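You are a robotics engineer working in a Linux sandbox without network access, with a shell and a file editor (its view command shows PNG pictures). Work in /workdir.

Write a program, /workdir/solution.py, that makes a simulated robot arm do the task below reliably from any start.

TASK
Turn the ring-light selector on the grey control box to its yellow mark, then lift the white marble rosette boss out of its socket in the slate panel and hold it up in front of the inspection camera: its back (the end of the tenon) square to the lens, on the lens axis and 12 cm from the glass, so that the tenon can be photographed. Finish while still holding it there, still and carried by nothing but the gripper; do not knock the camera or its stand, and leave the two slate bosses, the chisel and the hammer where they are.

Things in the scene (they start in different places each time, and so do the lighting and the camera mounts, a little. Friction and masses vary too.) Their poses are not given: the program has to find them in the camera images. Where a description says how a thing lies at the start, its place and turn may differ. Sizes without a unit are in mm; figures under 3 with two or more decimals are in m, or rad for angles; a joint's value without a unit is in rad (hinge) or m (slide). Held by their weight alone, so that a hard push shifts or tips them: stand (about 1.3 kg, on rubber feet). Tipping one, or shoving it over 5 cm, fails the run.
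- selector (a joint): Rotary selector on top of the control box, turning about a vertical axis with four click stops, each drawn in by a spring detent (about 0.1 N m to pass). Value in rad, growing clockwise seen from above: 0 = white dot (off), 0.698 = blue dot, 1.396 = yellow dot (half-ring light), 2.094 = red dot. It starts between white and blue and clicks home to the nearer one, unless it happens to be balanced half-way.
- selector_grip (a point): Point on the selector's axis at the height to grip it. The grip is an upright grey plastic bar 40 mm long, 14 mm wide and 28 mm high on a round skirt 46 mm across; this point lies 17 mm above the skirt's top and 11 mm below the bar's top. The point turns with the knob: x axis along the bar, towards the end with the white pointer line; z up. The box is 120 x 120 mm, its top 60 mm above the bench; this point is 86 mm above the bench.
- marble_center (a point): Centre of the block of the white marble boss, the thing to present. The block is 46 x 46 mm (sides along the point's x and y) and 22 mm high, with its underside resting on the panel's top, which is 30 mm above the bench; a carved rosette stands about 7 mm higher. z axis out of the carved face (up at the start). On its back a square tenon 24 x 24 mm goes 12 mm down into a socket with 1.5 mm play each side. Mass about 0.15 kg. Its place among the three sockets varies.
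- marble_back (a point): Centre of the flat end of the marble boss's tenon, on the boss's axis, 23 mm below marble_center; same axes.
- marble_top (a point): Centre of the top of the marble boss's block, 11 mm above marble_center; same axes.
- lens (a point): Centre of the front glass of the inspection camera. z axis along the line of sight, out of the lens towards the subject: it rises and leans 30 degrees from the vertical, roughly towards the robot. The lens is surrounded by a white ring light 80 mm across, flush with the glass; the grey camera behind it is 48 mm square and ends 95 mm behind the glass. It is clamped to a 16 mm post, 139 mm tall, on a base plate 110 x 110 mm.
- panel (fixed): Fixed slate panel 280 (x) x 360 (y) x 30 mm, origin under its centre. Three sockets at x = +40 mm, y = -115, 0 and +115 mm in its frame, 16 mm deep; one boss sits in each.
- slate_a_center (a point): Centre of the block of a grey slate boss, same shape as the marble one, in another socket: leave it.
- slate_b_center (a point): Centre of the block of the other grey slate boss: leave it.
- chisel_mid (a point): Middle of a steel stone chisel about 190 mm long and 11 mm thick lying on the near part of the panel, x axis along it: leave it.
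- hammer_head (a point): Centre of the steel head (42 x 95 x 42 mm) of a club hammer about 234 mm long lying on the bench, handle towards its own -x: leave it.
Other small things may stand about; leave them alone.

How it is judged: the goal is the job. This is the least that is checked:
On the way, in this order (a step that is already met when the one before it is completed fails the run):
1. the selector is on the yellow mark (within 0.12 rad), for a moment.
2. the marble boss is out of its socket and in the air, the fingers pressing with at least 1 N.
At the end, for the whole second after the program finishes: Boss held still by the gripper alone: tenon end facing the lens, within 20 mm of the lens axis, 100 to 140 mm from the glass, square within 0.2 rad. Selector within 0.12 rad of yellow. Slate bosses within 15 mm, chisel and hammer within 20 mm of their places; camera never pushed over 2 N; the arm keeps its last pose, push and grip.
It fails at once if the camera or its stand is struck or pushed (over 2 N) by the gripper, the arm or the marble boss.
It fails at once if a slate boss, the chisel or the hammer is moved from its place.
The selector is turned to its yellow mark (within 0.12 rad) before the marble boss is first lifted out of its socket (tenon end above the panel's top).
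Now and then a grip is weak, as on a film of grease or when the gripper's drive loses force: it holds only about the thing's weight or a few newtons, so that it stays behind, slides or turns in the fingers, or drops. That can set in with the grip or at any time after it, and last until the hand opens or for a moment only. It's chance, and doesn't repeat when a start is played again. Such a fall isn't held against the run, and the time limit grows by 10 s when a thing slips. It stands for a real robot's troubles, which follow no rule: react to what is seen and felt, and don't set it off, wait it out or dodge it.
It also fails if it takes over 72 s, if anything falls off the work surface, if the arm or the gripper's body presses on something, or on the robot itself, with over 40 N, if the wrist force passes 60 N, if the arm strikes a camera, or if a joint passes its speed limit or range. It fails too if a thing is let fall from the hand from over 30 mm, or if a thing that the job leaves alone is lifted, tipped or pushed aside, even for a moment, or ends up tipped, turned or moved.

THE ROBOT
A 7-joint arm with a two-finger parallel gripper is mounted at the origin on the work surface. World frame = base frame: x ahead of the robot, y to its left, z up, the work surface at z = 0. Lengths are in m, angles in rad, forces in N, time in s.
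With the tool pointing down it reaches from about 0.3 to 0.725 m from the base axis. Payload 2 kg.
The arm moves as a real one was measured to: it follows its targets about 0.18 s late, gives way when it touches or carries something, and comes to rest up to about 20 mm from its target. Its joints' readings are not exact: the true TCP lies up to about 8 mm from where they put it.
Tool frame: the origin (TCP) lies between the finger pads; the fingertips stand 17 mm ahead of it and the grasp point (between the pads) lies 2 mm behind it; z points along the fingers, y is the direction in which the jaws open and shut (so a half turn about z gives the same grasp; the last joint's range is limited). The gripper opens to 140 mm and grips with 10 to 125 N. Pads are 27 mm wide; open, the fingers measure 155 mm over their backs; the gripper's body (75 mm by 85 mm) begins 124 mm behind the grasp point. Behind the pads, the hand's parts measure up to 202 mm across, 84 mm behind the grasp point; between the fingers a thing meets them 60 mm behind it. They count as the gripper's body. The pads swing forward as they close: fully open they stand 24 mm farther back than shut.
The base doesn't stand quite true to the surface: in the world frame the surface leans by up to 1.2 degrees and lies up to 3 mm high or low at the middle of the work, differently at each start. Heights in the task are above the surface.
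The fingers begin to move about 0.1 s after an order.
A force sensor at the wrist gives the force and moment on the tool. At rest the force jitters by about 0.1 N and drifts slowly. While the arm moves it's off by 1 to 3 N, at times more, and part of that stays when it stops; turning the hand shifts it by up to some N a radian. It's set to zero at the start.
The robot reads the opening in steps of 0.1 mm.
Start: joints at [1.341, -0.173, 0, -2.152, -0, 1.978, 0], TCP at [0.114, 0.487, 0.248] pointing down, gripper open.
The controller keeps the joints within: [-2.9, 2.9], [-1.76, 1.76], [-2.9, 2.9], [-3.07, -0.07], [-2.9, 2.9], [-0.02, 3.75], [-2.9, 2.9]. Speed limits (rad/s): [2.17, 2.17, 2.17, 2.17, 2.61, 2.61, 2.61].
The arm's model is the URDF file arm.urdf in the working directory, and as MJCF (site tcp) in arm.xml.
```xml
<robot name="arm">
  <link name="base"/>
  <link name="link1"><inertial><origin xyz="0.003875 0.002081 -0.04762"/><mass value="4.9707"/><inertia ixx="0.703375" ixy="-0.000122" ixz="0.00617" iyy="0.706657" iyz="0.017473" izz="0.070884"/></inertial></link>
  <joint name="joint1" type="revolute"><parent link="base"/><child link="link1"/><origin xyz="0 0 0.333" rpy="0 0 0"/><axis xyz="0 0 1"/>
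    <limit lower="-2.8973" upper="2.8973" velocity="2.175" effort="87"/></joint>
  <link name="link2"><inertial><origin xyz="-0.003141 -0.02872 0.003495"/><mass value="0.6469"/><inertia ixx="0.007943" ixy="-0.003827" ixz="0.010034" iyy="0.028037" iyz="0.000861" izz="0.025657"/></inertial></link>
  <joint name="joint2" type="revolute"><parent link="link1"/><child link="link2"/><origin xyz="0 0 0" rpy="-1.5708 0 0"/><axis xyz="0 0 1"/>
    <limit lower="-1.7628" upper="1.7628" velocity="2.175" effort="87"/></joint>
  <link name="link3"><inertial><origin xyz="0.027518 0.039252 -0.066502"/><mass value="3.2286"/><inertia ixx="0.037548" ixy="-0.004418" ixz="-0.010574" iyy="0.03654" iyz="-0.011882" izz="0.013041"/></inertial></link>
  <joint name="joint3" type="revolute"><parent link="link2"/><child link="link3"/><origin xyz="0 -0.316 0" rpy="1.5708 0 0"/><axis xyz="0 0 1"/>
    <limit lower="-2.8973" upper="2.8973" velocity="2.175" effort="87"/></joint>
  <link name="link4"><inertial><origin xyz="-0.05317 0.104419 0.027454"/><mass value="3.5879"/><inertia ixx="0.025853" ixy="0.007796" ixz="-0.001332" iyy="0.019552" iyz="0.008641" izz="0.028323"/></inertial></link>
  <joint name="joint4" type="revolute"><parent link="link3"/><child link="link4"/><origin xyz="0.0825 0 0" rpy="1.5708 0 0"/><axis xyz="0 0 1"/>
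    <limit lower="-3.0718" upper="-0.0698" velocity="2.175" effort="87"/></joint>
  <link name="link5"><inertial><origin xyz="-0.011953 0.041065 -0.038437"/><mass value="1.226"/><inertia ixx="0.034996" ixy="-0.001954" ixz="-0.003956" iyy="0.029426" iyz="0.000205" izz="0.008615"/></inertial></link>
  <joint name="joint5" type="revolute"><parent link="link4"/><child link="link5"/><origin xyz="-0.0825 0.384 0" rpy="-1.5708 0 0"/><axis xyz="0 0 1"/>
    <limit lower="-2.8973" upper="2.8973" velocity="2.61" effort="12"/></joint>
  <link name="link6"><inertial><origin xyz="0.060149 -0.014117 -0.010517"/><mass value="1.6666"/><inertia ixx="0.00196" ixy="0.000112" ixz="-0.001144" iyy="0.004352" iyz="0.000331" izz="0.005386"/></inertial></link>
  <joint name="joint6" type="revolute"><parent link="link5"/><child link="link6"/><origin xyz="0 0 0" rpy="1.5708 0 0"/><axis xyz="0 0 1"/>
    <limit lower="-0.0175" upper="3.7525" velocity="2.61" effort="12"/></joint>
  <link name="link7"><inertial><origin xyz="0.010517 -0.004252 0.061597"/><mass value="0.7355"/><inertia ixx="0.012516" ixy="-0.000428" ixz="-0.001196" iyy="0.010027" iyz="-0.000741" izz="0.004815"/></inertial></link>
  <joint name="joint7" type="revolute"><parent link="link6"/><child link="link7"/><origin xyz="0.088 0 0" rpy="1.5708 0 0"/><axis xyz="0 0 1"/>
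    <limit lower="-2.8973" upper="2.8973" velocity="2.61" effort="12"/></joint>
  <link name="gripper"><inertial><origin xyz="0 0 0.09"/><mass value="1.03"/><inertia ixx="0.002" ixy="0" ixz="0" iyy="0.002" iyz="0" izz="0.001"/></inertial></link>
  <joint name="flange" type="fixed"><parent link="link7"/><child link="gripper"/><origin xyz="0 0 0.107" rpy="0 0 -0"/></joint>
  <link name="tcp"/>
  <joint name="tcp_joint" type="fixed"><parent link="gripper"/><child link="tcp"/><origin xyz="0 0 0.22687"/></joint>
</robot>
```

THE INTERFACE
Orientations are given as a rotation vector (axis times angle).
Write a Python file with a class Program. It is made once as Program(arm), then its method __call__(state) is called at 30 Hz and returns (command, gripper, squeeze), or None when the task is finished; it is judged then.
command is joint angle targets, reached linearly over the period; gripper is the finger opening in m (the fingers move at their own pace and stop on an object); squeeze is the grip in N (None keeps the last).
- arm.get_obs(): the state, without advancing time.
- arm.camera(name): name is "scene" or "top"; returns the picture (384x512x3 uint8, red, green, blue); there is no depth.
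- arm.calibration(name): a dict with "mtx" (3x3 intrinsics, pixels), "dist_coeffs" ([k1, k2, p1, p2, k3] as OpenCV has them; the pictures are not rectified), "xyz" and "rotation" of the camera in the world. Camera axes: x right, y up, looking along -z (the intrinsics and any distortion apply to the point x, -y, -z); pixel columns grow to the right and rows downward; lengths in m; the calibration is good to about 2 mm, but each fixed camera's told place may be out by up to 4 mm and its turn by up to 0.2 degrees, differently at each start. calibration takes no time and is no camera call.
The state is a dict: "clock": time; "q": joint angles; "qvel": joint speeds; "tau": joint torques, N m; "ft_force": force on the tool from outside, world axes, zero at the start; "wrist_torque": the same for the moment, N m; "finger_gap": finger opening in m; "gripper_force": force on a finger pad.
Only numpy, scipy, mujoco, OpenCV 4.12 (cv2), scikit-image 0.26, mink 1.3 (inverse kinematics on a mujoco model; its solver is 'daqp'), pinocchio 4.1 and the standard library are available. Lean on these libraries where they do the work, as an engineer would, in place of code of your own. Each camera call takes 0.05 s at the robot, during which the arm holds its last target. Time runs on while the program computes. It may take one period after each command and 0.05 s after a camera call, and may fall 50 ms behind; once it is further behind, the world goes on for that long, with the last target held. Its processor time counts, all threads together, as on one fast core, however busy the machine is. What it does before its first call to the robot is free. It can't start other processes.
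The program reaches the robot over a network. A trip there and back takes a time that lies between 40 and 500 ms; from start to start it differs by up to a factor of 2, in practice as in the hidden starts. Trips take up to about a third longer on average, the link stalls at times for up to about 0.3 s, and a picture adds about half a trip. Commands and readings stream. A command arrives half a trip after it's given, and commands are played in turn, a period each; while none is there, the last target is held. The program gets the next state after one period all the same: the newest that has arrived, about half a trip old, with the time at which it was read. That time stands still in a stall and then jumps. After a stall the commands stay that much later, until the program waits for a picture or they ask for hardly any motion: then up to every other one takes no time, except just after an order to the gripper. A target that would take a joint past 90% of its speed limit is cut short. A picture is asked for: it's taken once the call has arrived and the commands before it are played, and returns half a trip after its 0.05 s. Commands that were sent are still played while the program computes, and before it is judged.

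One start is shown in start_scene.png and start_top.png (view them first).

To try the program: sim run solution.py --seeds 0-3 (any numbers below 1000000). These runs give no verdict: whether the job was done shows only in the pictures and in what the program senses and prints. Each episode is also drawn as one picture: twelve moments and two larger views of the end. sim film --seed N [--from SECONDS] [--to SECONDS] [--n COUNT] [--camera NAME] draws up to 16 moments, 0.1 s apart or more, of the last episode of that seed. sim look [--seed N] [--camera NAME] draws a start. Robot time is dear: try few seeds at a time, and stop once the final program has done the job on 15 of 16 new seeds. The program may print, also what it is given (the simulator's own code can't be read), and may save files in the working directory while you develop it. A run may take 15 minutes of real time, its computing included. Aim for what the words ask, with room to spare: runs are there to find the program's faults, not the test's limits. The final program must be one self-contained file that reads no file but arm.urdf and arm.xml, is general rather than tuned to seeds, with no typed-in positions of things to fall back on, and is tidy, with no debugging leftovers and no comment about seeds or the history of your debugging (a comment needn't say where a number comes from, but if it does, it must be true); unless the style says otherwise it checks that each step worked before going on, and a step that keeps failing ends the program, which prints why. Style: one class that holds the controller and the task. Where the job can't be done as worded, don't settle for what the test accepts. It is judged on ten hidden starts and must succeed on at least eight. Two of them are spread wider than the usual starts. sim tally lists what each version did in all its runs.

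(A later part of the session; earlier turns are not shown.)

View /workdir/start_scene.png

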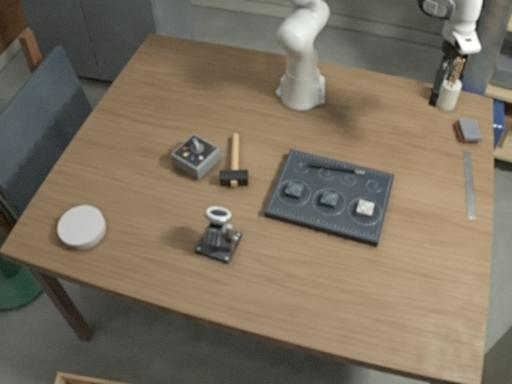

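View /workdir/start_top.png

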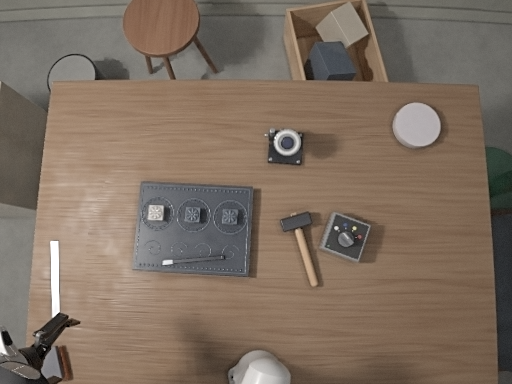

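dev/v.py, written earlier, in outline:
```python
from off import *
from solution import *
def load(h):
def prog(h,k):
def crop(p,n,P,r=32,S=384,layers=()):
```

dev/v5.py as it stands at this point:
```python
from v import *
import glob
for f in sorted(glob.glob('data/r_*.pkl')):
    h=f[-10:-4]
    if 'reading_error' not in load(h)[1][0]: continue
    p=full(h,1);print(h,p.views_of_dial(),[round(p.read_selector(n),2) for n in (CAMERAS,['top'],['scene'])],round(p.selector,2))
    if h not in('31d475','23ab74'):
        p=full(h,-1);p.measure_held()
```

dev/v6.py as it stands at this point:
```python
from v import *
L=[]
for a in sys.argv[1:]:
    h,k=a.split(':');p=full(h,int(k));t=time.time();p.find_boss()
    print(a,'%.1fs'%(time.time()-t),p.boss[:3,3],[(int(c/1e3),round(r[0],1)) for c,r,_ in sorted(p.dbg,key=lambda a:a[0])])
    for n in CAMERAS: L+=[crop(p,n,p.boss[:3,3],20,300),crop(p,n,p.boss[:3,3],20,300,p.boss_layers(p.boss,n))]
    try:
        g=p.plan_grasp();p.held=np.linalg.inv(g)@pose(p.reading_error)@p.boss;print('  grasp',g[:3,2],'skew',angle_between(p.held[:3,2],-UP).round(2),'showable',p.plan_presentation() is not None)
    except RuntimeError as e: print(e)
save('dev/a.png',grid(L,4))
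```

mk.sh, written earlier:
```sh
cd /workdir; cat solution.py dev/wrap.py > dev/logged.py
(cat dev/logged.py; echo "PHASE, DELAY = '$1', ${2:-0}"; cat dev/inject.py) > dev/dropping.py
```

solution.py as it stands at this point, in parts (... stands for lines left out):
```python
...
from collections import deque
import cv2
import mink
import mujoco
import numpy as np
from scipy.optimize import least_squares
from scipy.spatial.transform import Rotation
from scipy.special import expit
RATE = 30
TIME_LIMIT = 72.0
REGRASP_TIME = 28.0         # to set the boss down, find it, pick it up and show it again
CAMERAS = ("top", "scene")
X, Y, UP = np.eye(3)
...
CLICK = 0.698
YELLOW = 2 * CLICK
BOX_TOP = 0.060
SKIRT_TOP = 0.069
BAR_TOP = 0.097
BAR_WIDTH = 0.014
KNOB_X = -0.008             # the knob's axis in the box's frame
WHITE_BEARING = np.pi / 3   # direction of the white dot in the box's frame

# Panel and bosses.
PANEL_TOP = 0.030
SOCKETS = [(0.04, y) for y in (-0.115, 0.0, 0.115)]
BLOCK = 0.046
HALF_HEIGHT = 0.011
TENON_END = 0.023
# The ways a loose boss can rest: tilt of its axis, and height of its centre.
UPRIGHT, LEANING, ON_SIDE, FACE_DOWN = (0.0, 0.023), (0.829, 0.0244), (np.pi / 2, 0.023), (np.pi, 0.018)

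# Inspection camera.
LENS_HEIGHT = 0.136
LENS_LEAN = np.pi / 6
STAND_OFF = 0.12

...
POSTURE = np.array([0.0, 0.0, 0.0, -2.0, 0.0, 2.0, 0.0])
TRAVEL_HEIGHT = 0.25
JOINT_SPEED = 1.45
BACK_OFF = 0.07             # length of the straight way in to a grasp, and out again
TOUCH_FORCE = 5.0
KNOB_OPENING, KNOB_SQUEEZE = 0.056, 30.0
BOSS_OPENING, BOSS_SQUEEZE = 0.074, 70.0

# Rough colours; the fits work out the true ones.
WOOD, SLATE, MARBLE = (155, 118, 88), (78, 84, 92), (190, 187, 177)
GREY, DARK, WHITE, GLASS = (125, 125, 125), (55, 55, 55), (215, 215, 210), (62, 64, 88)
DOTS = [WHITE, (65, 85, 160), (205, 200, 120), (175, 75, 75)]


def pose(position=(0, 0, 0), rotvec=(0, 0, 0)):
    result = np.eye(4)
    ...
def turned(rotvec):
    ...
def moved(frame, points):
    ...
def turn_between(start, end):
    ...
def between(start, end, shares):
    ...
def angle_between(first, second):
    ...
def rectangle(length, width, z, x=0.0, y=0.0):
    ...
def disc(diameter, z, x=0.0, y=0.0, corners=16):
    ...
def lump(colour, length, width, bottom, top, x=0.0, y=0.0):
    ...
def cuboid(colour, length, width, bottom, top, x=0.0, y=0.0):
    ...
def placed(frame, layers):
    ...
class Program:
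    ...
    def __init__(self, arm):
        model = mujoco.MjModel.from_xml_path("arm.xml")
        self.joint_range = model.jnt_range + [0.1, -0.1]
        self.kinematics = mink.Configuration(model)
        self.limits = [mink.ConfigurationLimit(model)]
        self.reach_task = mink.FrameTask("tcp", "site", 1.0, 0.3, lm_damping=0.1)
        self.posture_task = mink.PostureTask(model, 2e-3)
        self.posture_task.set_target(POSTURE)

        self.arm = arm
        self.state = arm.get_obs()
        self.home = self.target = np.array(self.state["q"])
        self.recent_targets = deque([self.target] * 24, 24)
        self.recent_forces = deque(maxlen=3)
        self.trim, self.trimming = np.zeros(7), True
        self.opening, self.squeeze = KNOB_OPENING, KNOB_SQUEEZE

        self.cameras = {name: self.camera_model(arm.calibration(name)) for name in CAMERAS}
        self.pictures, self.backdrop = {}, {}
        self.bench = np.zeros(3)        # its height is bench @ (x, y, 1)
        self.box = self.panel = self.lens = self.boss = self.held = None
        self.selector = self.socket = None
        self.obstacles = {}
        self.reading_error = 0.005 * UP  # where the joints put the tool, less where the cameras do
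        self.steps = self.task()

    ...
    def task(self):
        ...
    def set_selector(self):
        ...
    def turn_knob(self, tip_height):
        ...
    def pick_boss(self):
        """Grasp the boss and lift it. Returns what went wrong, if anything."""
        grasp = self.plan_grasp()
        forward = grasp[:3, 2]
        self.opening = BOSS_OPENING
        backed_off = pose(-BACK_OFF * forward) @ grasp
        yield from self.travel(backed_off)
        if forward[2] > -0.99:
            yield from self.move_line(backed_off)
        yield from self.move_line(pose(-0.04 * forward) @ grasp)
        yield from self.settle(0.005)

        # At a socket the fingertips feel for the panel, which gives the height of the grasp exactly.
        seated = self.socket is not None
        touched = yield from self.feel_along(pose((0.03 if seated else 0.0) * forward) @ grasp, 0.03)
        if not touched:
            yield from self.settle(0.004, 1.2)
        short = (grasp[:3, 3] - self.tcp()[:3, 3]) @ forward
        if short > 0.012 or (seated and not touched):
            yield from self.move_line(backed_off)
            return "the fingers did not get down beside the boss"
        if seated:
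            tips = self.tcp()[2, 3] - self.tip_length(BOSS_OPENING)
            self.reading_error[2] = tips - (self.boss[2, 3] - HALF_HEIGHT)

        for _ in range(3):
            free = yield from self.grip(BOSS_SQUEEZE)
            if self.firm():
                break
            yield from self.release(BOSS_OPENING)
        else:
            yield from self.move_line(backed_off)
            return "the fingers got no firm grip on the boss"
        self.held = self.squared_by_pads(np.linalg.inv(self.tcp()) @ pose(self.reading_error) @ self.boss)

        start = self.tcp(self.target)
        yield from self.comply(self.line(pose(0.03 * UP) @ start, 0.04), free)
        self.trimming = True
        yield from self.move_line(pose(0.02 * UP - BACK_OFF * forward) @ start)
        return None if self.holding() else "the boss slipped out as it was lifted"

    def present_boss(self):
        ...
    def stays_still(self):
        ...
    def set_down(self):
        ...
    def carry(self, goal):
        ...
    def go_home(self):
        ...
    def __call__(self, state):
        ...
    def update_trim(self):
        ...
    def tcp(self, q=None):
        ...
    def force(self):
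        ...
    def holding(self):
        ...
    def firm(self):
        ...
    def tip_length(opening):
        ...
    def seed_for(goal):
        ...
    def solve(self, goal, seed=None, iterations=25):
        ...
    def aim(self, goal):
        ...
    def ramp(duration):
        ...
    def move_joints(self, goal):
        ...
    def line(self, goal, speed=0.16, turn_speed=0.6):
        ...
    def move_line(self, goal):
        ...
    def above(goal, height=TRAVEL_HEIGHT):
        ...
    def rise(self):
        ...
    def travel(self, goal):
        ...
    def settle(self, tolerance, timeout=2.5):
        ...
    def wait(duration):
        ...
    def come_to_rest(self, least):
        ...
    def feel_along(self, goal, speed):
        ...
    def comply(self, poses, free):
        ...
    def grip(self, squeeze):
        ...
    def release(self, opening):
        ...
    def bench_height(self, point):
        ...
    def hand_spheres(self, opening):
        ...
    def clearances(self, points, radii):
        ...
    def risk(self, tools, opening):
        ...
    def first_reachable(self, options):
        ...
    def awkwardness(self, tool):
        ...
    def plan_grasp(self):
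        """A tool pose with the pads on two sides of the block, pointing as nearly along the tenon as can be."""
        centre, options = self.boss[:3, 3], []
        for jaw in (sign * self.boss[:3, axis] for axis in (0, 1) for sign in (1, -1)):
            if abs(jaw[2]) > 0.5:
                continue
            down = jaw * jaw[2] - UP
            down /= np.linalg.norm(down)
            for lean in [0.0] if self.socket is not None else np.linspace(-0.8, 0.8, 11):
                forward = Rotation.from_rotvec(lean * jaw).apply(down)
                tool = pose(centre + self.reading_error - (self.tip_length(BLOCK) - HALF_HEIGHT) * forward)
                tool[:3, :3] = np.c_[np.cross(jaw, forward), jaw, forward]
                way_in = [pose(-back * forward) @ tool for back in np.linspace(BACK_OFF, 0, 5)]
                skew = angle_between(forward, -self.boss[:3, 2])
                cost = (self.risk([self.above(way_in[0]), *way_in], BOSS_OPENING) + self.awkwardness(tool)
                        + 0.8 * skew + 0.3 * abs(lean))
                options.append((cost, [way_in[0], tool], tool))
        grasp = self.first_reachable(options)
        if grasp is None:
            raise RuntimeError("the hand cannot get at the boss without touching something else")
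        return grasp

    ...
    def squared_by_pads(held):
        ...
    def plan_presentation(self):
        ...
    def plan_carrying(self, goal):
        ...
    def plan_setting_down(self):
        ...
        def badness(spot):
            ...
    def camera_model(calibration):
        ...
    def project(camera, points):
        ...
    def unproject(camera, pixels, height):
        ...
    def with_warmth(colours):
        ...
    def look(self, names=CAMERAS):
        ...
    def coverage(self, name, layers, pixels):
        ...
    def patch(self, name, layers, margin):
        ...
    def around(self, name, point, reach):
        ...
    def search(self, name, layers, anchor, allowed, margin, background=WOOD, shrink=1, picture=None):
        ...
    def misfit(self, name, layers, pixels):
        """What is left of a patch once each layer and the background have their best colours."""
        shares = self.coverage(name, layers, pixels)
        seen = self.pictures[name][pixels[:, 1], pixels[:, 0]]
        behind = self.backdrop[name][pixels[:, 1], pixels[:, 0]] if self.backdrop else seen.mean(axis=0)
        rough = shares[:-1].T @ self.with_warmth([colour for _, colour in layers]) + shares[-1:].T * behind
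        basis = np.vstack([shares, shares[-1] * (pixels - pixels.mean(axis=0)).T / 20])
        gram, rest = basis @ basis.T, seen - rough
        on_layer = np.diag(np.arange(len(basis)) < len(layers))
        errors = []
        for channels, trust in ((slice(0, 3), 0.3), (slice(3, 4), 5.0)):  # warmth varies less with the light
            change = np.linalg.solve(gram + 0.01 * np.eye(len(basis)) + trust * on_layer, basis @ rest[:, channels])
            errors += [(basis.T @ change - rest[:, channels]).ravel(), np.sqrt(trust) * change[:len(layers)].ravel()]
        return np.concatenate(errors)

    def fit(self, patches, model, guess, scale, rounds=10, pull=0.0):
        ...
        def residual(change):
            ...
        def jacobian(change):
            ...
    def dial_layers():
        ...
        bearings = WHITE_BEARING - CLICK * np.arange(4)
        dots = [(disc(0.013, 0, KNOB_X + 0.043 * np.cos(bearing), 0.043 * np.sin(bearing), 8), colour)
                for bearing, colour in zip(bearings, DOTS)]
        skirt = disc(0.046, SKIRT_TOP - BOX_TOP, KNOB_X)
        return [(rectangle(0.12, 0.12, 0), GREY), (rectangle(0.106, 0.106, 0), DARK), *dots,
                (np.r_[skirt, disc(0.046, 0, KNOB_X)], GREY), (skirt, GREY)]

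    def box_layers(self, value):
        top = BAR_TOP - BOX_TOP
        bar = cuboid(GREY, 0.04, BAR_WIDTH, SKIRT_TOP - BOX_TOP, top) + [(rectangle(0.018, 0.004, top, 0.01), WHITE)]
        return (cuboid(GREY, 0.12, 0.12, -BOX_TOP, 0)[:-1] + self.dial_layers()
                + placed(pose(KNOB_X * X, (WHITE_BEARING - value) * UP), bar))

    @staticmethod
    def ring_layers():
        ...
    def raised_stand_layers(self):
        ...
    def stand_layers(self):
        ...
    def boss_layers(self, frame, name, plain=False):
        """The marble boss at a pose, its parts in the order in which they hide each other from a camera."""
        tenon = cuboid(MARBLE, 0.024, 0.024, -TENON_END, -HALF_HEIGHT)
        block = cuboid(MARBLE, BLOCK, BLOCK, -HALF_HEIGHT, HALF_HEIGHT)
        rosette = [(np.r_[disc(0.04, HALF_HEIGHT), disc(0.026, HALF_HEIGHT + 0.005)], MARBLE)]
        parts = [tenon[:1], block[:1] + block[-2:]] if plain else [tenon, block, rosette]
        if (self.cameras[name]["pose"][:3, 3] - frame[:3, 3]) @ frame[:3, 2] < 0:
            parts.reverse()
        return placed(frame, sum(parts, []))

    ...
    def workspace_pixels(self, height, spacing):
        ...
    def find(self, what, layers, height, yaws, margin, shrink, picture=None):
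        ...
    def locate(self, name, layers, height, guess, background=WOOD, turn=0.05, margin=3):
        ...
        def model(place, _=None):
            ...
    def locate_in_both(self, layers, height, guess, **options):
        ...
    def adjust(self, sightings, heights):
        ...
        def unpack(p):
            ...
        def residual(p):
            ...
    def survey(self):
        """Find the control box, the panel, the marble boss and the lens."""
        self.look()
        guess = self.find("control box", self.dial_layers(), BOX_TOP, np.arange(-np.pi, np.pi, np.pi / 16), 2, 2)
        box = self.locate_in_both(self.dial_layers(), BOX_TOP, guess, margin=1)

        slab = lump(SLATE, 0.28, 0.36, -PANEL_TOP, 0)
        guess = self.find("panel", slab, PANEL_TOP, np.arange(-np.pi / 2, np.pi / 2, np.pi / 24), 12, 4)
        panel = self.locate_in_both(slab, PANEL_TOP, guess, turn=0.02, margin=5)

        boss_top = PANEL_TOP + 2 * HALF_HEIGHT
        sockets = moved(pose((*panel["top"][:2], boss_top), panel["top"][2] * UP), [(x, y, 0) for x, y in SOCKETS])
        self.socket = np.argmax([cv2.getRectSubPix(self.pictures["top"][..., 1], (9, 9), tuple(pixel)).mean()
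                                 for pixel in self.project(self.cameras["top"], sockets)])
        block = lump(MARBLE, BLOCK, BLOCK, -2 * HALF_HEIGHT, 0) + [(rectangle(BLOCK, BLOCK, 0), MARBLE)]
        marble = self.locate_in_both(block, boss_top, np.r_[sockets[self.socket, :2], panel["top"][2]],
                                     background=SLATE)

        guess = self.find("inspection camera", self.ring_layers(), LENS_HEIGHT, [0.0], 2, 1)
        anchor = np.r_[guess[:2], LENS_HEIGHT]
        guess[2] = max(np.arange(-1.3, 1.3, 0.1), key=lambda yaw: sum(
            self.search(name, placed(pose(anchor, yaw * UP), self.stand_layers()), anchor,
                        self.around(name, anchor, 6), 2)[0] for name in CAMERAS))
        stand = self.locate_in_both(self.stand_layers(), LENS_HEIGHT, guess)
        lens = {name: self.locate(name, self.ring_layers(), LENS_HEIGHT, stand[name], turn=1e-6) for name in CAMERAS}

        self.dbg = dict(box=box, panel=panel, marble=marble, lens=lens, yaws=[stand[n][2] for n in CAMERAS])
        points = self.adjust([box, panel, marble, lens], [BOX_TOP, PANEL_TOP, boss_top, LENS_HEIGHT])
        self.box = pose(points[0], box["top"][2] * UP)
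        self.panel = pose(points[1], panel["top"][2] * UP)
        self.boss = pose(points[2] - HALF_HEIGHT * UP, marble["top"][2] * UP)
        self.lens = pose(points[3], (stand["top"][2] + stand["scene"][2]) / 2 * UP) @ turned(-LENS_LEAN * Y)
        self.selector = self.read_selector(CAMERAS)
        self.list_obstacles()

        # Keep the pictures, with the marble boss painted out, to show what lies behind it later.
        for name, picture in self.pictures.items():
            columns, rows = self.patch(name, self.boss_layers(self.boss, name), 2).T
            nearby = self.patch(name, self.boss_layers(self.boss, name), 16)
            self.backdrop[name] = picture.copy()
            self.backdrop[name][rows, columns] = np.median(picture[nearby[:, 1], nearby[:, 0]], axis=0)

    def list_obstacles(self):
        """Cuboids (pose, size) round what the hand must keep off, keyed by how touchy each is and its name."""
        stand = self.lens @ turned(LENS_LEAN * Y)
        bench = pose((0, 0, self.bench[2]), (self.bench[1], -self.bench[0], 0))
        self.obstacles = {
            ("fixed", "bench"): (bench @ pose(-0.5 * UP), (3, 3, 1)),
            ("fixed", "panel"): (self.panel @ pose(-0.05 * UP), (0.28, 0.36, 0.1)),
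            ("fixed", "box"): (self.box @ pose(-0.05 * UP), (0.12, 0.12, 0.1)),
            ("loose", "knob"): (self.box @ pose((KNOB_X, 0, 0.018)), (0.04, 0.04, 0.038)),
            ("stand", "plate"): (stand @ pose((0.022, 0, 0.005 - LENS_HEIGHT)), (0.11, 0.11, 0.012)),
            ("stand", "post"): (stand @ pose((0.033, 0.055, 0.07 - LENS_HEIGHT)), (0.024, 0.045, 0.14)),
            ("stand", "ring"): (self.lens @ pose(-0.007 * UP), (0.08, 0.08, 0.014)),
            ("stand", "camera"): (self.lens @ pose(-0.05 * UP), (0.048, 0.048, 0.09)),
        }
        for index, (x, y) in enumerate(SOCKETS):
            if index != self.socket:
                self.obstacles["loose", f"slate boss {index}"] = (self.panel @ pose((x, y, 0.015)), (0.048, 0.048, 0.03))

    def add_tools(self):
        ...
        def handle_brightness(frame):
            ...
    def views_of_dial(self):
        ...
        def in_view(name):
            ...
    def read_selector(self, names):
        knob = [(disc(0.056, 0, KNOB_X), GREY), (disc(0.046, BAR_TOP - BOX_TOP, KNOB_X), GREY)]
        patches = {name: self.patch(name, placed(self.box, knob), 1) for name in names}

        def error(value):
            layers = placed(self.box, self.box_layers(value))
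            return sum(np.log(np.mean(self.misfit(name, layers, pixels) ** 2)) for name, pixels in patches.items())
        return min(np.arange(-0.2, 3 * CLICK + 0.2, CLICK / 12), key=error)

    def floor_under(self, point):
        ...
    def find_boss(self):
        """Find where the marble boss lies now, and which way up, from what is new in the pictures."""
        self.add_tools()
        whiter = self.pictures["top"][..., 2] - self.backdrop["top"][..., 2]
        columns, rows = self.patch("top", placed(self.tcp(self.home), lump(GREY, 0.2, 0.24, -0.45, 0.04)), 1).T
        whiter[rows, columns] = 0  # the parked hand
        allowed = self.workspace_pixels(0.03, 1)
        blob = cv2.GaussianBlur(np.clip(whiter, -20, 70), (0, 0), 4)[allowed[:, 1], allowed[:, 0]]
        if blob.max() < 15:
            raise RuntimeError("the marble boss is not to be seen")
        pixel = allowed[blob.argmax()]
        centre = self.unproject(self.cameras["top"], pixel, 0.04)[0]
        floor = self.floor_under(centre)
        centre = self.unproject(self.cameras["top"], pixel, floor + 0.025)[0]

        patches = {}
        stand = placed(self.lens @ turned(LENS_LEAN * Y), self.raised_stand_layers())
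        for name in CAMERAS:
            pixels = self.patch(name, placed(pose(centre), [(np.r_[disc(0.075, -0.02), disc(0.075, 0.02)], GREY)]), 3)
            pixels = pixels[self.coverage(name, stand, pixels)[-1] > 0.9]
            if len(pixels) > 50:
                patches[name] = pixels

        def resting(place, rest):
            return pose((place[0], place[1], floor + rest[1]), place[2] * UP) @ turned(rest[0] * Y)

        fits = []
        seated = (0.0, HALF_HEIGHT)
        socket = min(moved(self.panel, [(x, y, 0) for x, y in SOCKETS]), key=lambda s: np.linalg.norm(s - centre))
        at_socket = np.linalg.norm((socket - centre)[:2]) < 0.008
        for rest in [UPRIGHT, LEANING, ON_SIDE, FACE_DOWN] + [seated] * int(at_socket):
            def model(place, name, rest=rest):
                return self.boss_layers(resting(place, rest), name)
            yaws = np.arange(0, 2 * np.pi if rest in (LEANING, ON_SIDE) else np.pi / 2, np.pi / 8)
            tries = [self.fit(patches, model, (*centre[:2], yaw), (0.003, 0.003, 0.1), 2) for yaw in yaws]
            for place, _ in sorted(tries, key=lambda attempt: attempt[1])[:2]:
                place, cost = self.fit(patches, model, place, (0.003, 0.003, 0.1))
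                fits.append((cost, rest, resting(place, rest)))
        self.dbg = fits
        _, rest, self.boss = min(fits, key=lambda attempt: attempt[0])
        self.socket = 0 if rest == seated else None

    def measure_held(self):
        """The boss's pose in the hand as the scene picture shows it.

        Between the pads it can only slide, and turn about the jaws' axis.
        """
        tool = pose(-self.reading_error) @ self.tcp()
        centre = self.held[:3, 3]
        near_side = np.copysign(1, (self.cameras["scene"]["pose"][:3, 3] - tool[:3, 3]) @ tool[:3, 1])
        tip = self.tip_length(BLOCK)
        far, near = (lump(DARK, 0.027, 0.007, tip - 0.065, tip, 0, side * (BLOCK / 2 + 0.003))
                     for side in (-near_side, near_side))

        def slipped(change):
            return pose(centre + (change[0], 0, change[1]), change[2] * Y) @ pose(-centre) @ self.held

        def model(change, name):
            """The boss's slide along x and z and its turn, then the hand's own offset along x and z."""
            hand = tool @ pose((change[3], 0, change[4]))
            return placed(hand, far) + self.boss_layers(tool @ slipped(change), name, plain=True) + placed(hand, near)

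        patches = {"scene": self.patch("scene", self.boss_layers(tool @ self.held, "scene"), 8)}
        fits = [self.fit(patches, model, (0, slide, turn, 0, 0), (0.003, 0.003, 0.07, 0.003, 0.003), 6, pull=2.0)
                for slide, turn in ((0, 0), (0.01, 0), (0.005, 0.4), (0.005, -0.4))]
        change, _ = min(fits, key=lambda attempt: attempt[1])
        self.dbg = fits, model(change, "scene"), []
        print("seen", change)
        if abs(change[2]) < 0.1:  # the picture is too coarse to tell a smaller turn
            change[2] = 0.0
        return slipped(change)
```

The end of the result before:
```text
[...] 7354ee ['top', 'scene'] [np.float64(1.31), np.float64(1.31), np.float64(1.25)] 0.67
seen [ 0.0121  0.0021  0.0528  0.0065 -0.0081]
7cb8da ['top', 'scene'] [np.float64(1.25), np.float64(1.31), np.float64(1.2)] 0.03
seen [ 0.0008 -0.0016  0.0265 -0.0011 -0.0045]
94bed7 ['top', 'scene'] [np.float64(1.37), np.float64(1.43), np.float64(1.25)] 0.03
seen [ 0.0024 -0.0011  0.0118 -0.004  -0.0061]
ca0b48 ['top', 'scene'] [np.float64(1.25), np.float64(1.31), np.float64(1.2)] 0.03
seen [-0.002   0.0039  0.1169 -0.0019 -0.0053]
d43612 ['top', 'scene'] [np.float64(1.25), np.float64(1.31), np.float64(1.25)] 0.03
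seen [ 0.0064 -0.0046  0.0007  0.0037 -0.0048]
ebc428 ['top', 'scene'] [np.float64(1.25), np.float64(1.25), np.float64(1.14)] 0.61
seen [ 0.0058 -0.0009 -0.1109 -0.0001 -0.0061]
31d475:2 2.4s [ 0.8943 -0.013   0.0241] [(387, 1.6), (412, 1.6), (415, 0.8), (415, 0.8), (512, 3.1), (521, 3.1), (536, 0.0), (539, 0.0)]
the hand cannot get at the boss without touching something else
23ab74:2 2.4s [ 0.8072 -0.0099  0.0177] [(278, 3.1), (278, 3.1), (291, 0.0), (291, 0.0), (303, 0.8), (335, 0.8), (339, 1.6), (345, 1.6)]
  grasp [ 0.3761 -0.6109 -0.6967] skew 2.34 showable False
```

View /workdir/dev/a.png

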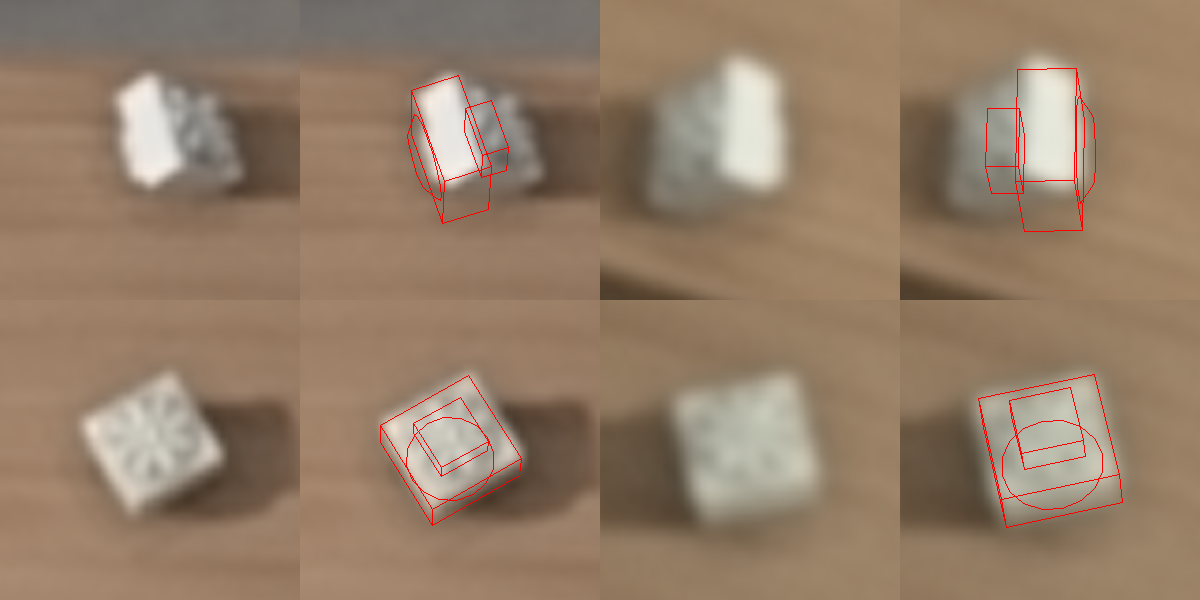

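```bash
cd /workdir/dev; export OMP_NUM_THREADS=1 OPENBLAS_NUM_THREADS=1; cat > v7.py <<'E'
from v import *
L=[];A=[]
def rect(p,n,T,r,S=240):
    g=np.linspace(r,-r,S);Xg,Yg=np.meshgrid(g,g,indexing='ij')
    uv=p.project(p.cameras[n],moved(T,np.stack([Xg,Yg,0*Xg],-1))).reshape(S,S,2).astype('f4')
    return cv2.remap(np.ascontiguousarray(p.pictures[n][...,:3]),uv,None,cv2.INTER_CUBIC)
R=[]
for h in '126b70 19f829 23ab74 31d475 4691eb 4ac3ce 4fa9e9 7354ee 7cb8da 94bed7 ca0b48 d43612'.split():
    p=full(h,1);T=p.box@pose((KNOB_X,0,.037),(WHITE_BEARING-YELLOW)*UP)
    im=(rect(p,'top',T,.03)-40)*1.6;A.append(im.copy());im[::6,120]=(255,0,0);L.append(im)
    p=full(h,0);R.append(rect(p,'top',p.boss@pose(.013*UP),.03))
m=np.mean(A,0);m[::6,120]=(255,0,0);m[::4,92]=(0,255,0);m[::4,148]=(0,255,0);m[40,::4]=m[200,::4]=(0,255,0)
r=np.mean(R,0);r=np.mean([np.rot90(r,k) for k in range(4)],0)
save('dev/a.png',grid(L+[m,(r-100)*2]+[(x-100)*2 for x in R[:4]],6))
E
python v7.py
```

View /workdir/dev/a.png

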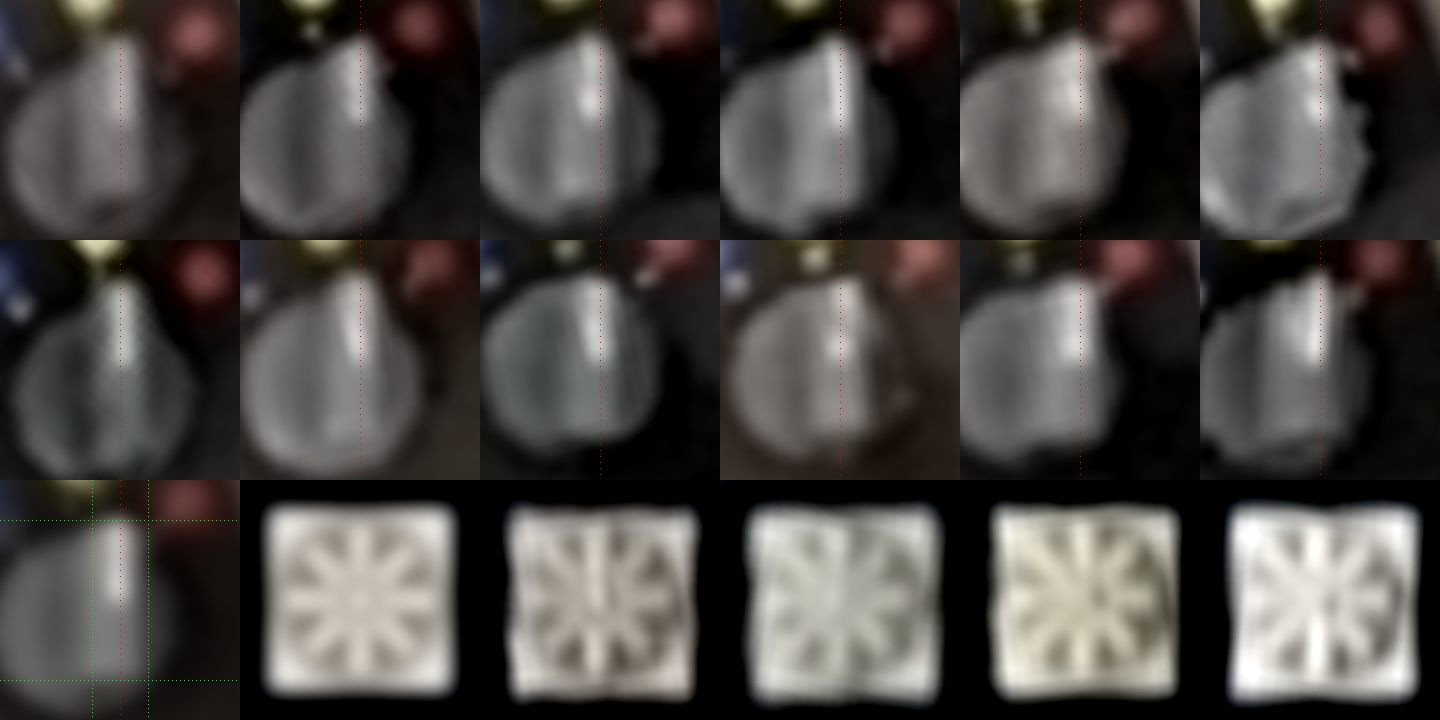

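```bash
cd /workdir; python - <<'E'
s=open('solution.py').read()
s=s.replace('''        return min(np.arange(-0.2, 3 * CLICK + 0.2, CLICK / 12), key=error)
''','''
        def model(p, _):
            return placed(pose((p[0], p[1], 0)) @ self.box @ knob_only, self.box_layers(p[2])[-8:])
        rough = min(np.arange(-0.2, 3 * CLICK + 0.2, CLICK / 8), key=error)
        return np.mean([self.fit({name: pixels}, lambda p, _: placed(self.box, self.box_layers(*p)), (rough, 0, 0),
                                 (0.1, 0.002, 0.002))[0][0] for name, pixels in patches.items()])
''').replace('''
        def model(p, _):
            return placed(pose((p[0], p[1], 0)) @ self.box @ knob_only, self.box_layers(p[2])[-8:])
''','\n')
s=s.replace("def box_layers(self, value):\n",'def box_layers(self, value, x=0.0, y=0.0):\n        """The control box with its selector at a value and the bar shifted by x and y."""\n').replace("pose(KNOB_X * X, (WHITE_BEARING - value) * UP), bar)","pose((KNOB_X + x, y, 0), (WHITE_BEARING - value) * UP), bar)")
s=s.replace("(rectangle(0.018, 0.004, top, 0.01), WHITE)","(rectangle(0.02, 0.004, top, 0.01), WHITE)")
s=s.replace('''        behind = self.backdrop[name][pixels[:, 1], pixels[:, 0]] if self.backdrop else seen.mean(axis=0)
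''','''        behind = seen.mean(axis=0)
        if self.backdrop:
            behind = self.backdrop[name][pixels[:, 1], pixels[:, 0]]
            behind[:, :3] *= np.clip(seen[:, 1:2] / (behind[:, 1:2] + 1), 0.5, 1.0)  # new shadows may lie on it
''')
s=s.replace('''        rosette = [(np.r_[disc(0.04, HALF_HEIGHT), disc(0.026, HALF_HEIGHT + 0.005)], MARBLE)]
''','''        petals = rectangle(0.036, 0.006, HALF_HEIGHT + 0.003)
        rosette = [(disc(0.04, HALF_HEIGHT + 0.001), GROOVE)]
        rosette += [(moved(turned(index * np.pi / 4 * UP), petals), MARBLE) for index in range(4)]
''').replace("WOOD, SLATE, MARBLE = (155, 118, 88), (78, 84, 92), (190, 187, 177)","WOOD, SLATE, MARBLE, GROOVE = (155, 118, 88), (78, 84, 92), (190, 187, 177), (150, 147, 137)")
a=s.index('        whiter = self.pictures');b=s.index('        centre = self.unproject(self.cameras["top"], pixel, 0.04)')
s=s[:a]+'''        change = self.pictures["top"] - self.backdrop["top"]
        marble = np.clip((np.maximum(change[..., 2], 0) + np.abs(change[..., 3]) - 25) / 25, 0, 1)
        marble *= (np.abs(self.pictures["top"][..., 3] - 15) < 50) & (change[..., 2] > -10)
        columns, rows = self.patch("top", placed(self.tcp(self.home), lump(GREY, 0.2, 0.24, -0.45, 0.04)), 1).T
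        marble[rows, columns] = 0  # the parked hand
        allowed = self.workspace_pixels(0.03, 1)
        blob = cv2.GaussianBlur(marble, (0, 0), 6)[allowed[:, 1], allowed[:, 0]]
        if blob.max() < 0.25:
            raise RuntimeError("the marble boss is not to be seen")
        pixel = allowed[blob.argmax()]
'''+s[b:]
open('solution.py','w').write(s)
E
cd dev; export OMP_NUM_THREADS=1 OPENBLAS_NUM_THREADS=1; python v5.py | sed 's/np.float64//g'; python v6.py 31d475:2 23ab74:2
```

View /workdir/dev/a.png

```text
126b70 ['top', 'scene'] [(1.35), (1.37), (1.33)] 0.68
seen [0.0006 0.0002 0.0568 0.0003 0.0003]
19f829 ['top', 'scene'] [(1.41), (1.43), (1.38)] 0.0
seen [-0.0119  0.0078  0.1041 -0.0067  0.0017]
23ab74 ['top', 'scene'] [(1.28), (1.21), (1.35)] 0.47
31d475 ['top', 'scene'] [(1.33), (1.29), (1.36)] 0.59
4691eb ['top', 'scene'] [(1.35), (1.35), (1.34)] 0.67
seen [ 0.0275 -0.0058  0.0493  0.0118 -0.0021]
4ac3ce ['top', 'scene'] [(1.36), (1.35), (1.37)] -0.01
seen [ 0.002   0.0013  0.1043 -0.0005 -0.006 ]
4fa9e9 ['top', 'scene'] [(1.44), (1.37), (1.51)] 0.67
seen [-0.006   0.0033  0.1009 -0.0048 -0.009 ]
7354ee ['top', 'scene'] [(1.39), (1.43), (1.34)] 0.73
seen [ 0.0108  0.0028  0.0535  0.0035 -0.008 ]
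7cb8da ['top', 'scene'] [(1.35), (1.38), (1.33)] 0.07
seen [ 0.0008 -0.0016  0.0209 -0.0011 -0.0045]
94bed7 ['top', 'scene'] [(1.38), (1.4), (1.34)] 0.05
seen [ 0.0024 -0.0012  0.0141 -0.004  -0.0062]
ca0b48 ['top', 'scene'] [(1.35), (1.42), (1.27)] 0.05
seen [-0.0022  0.004   0.1227 -0.0069 -0.0029]
d43612 ['top', 'scene'] [(1.49), (1.59), (1.39)] 0.03
seen [ 0.0064 -0.0045  0.0007  0.0037 -0.0056]
ebc428 ['top', 'scene'] [(1.29), (1.3), (1.29)] 0.66
seen [ 0.0058 -0.001  -0.1141 -0.0001 -0.006 ]
31d475:2 2.9s [ 0.8971 -0.0274  0.0255] [(186, 0.8), (262, 0.8), (335, 1.6), (366, 0.0), (370, 0.0), (378, 1.6), (394, 3.1), (394, 3.1)]
the hand cannot get at the boss without touching something else
23ab74:2 2.6s [ 0.8076 -0.0095  0.0177] [(123, 3.1), (123, 3.1), (126, 0.0), (126, 0.0), (145, 0.8), (161, 1.6), (161, 1.6), (173, 0.8)]
  grasp [ 0.3787 -0.6092 -0.6967] skew 2.34 showable False
```

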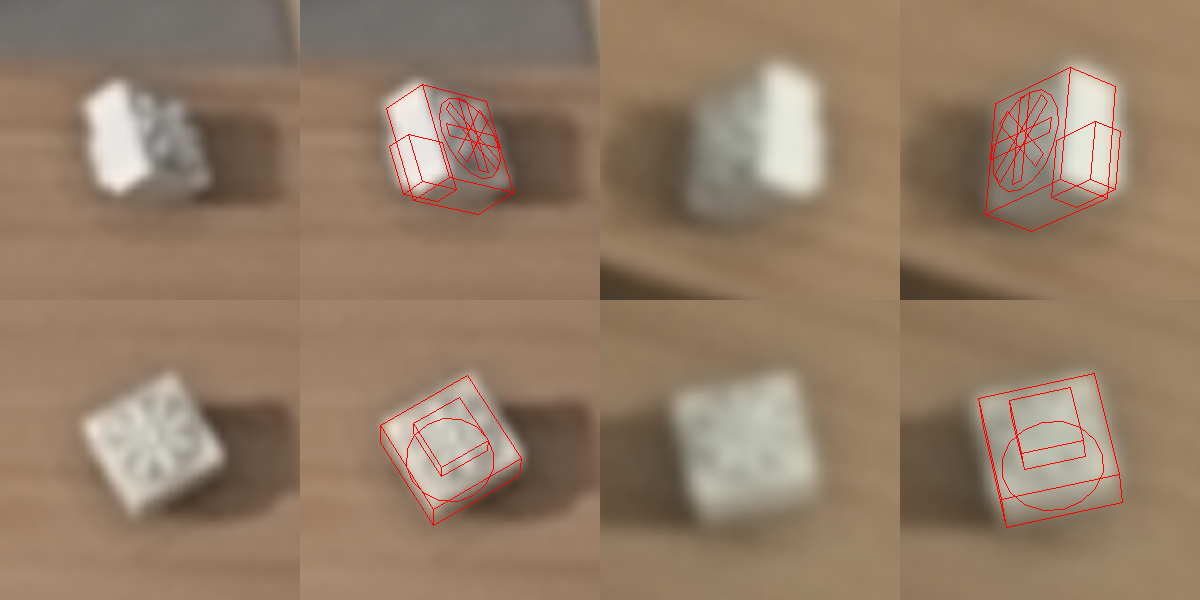

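```bash
cd /workdir; python - <<'E'
s=open('solution.py').read()
a=s.index('        def resting(place, rest):');b=s.index('    def measure_held(')
s=s[:a]+'''        def resting(rest, yaw, change):
            """The boss at rest, with some change to its x, y, z and yaw."""
            place = np.r_[centre[:2], floor + rest[1]] + change[:3]
            return pose(place, (yaw + change[3]) * UP) @ turned(rest[0] * Y)

        def match(rest, yaw, change, rounds):
            change, cost = self.fit(patches, lambda change, name: self.boss_layers(resting(rest, yaw, change), name),
                                    change, (0.006, 0.006, 0.002, 0.3), rounds, pull=2.0)
            return cost, rest, yaw, change

        sockets = moved(self.panel, [(x, y, 0) for x, y in SOCKETS])
        at_socket = np.linalg.norm((sockets - centre)[:, :2], axis=1).min() < 0.008
        fits = []
        for rest in [SEATED if at_socket else UPRIGHT, LEANING, ON_SIDE, FACE_DOWN]:
            yaws = np.arange(0, 2 * np.pi if rest in (LEANING, ON_SIDE) else np.pi / 2, np.pi / 6)
            tries = sorted((match(rest, yaw, np.zeros(4), 2) for yaw in yaws), key=lambda attempt: attempt[0])
            fits += [match(*attempt[1:], 8) for attempt in tries[:len(yaws) // 4 + 1]]
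        self.dbg = [(f[0], f[1], f[3]) for f in fits]
        _, rest, yaw, change = min(fits, key=lambda attempt: attempt[0])
        self.boss, self.seated = resting(rest, yaw, change), rest == SEATED

'''+s[b:]
s=s.replace("UPRIGHT, LEANING, ON_SIDE, FACE_DOWN = (0.0, 0.023), (0.829, 0.0244), (np.pi / 2, 0.023), (np.pi, 0.018)","SEATED, UPRIGHT, LEANING = (0.0, 0.011), (0.0, 0.023), (0.829, 0.0244)\nON_SIDE, FACE_DOWN = (np.pi / 2, 0.023), (np.pi, 0.018)").replace("The ways a loose boss can rest: tilt of its axis, and height of its centre.","The ways a boss can rest: the tilt of its axis, and the height of its centre above the surface.")
s=s.replace("        seated = self.socket is not None\n","").replace("if seated else","if self.seated else").replace("(seated and","(self.seated and").replace("        if seated:","        if self.seated:").replace("if self.socket is not None else","if self.seated else")
s=s.replace("self.selector = self.socket = None","self.selector, self.seated = None, True")
s=s.replace('''        self.socket = np.argmax([cv2.getRectSubPix(self.pictures["top"][..., 1], (9, 9), tuple(pixel)).mean()
                                 for''','''        socket = np.argmax([cv2.getRectSubPix(self.pictures["top"][..., 1], (9, 9), tuple(pixel)).mean()
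                            for''').replace('''sockets[self.socket, :2], panel["top"][2]],
                                     background''','''sockets[socket, :2], panel["top"][2]], background''').replace("self.list_obstacles()","self.list_obstacles(socket)").replace("def list_obstacles(self):","def list_obstacles(self, marble_socket):").replace("index != self.socket","index != marble_socket")
open('solution.py','w').write(s)
E
cd dev; export OMP_NUM_THREADS=1 OPENBLAS_NUM_THREADS=1; python v6.py 31d475:2 23ab74:2; cd ..;  sh dev/mk.sh present_boss/carry 45; sim run dev/dropping.py --seeds 16-18
```

```text
31d475:2 2.9s [ 0.8975 -0.0272  0.0295] [(171, 0.8), (171, 0.8), (223, 0.8), (224, 0.8), (245, 1.6), (278, 1.6), (347, 0.0), (365, 3.1), (387, 1.6), (390, 1.6)]
the hand cannot get at the boss without touching something else
23ab74:2 2.8s [ 0.8081 -0.0096  0.0188] [(114, 0.0), (123, 3.1), (138, 0.8), (159, 1.6), (161, 1.6), (162, 1.6), (171, 0.8), (172, 1.6), (175, 0.8), (214, 0.8)]
  grasp [ 0.1356  0.0837 -0.9872] skew 0.16 showable True
seed 16: stopped at 72.00 s: out of time (72.0 s, 6.63 s of it while the program computed)
  peaks (forces smoothed over 0.04 s; joint_speed as a share of its limit): {'wrist_N': 11.84, 'joint_speed': 0.69}
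  printed:
    id cafcd0
    inject 24.2667 [ 0.6406 -0.0587  0.1989]
    At 24.9 s the boss slipped out of the hand; trying again.
    found [ 0.6697 -0.1379  0.0214] [ 0.7528 -0.6582  0.    ] [(115962, 1.6), (116082, 1.6), (196447, 1.6), (196566, 1.6), (312508, 0.0), (319688, 0.8), (332435, 0.8), (338454, 3.1), (344257, 0.8), (359305, 0.8)]
    At 40.1 s the boss is held the wrong way round to be shown; trying again.
    found [ 0.3562 -0.3174  0.0243] [-0.7535 -0.6574  0.    ] [(103585, 1.6), (104445, 1.6), (136555, 1.6), (136748, 1.6), (161011, 0.8), (161214, 0.8), (167773, 0.0), (196138, 3.1), (268589, 0.8), (275720, 0.8)]
    seen [-0.009   0.0081  0.0705 -0.0027 -0.0025]
    The tenon is 13 mm from its place and 0.00 rad off square.
seed 17: ran (43.79 s, 5.07 s of it while the program computed)
  peaks (forces smoothed over 0.04 s; joint_speed as a share of its limit): {'wrist_N': 11.24, 'joint_speed': 0.69}
  printed:
    id f5e2b9
    inject 23.775 [0.5952 0.1852 0.1696]
    At 24.5 s the boss slipped out of the hand; trying again.
    found [ 0.6116 -0.1225  0.0165] [ 0.3565 -0.9343  0.    ] [(91446, 1.6), (98389, 1.6), (174241, 1.6), (186658, 1.6), (189862, 0.0), (200259, 0.8), (203859, 3.1), (214329, 0.8), (253994, 0.8), (284641, 0.8)]
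    Stopped: the arm cannot reach [ 0.596 -0.128  0.231].
seed 18: ran (43.66 s, 4.9 s of it while the program computed)
  peaks (forces smoothed over 0.04 s; joint_speed as a share of its limit): {'wrist_N': 10.14, 'joint_speed': 0.68}
  printed:
    id 974eed
    inject 24.325 [0.5017 0.3165 0.1522]
    At 25.0 s the boss slipped out of the hand; trying again.
    found [0.5295 0.225  0.0527] [0.0207 0.737  0.6756] [(122099, 0.8), (122628, 0.8), (122758, 0.8), (283913, 1.6), (286479, 1.6), (290289, 1.6), (328738, 1.6), (348946, 3.1), (354457, 0.0), (366308, 0.8)]
    Stopped: the arm cannot reach [ 0.521 -0.066  0.234].
seed 16 drawn, picture: /workdir/pics/film_32_16.png
seed 17 drawn, picture: /workdir/pics/film_32_17.png
seed 18 drawn, picture: /workdir/pics/film_32_18.png
3 run
```

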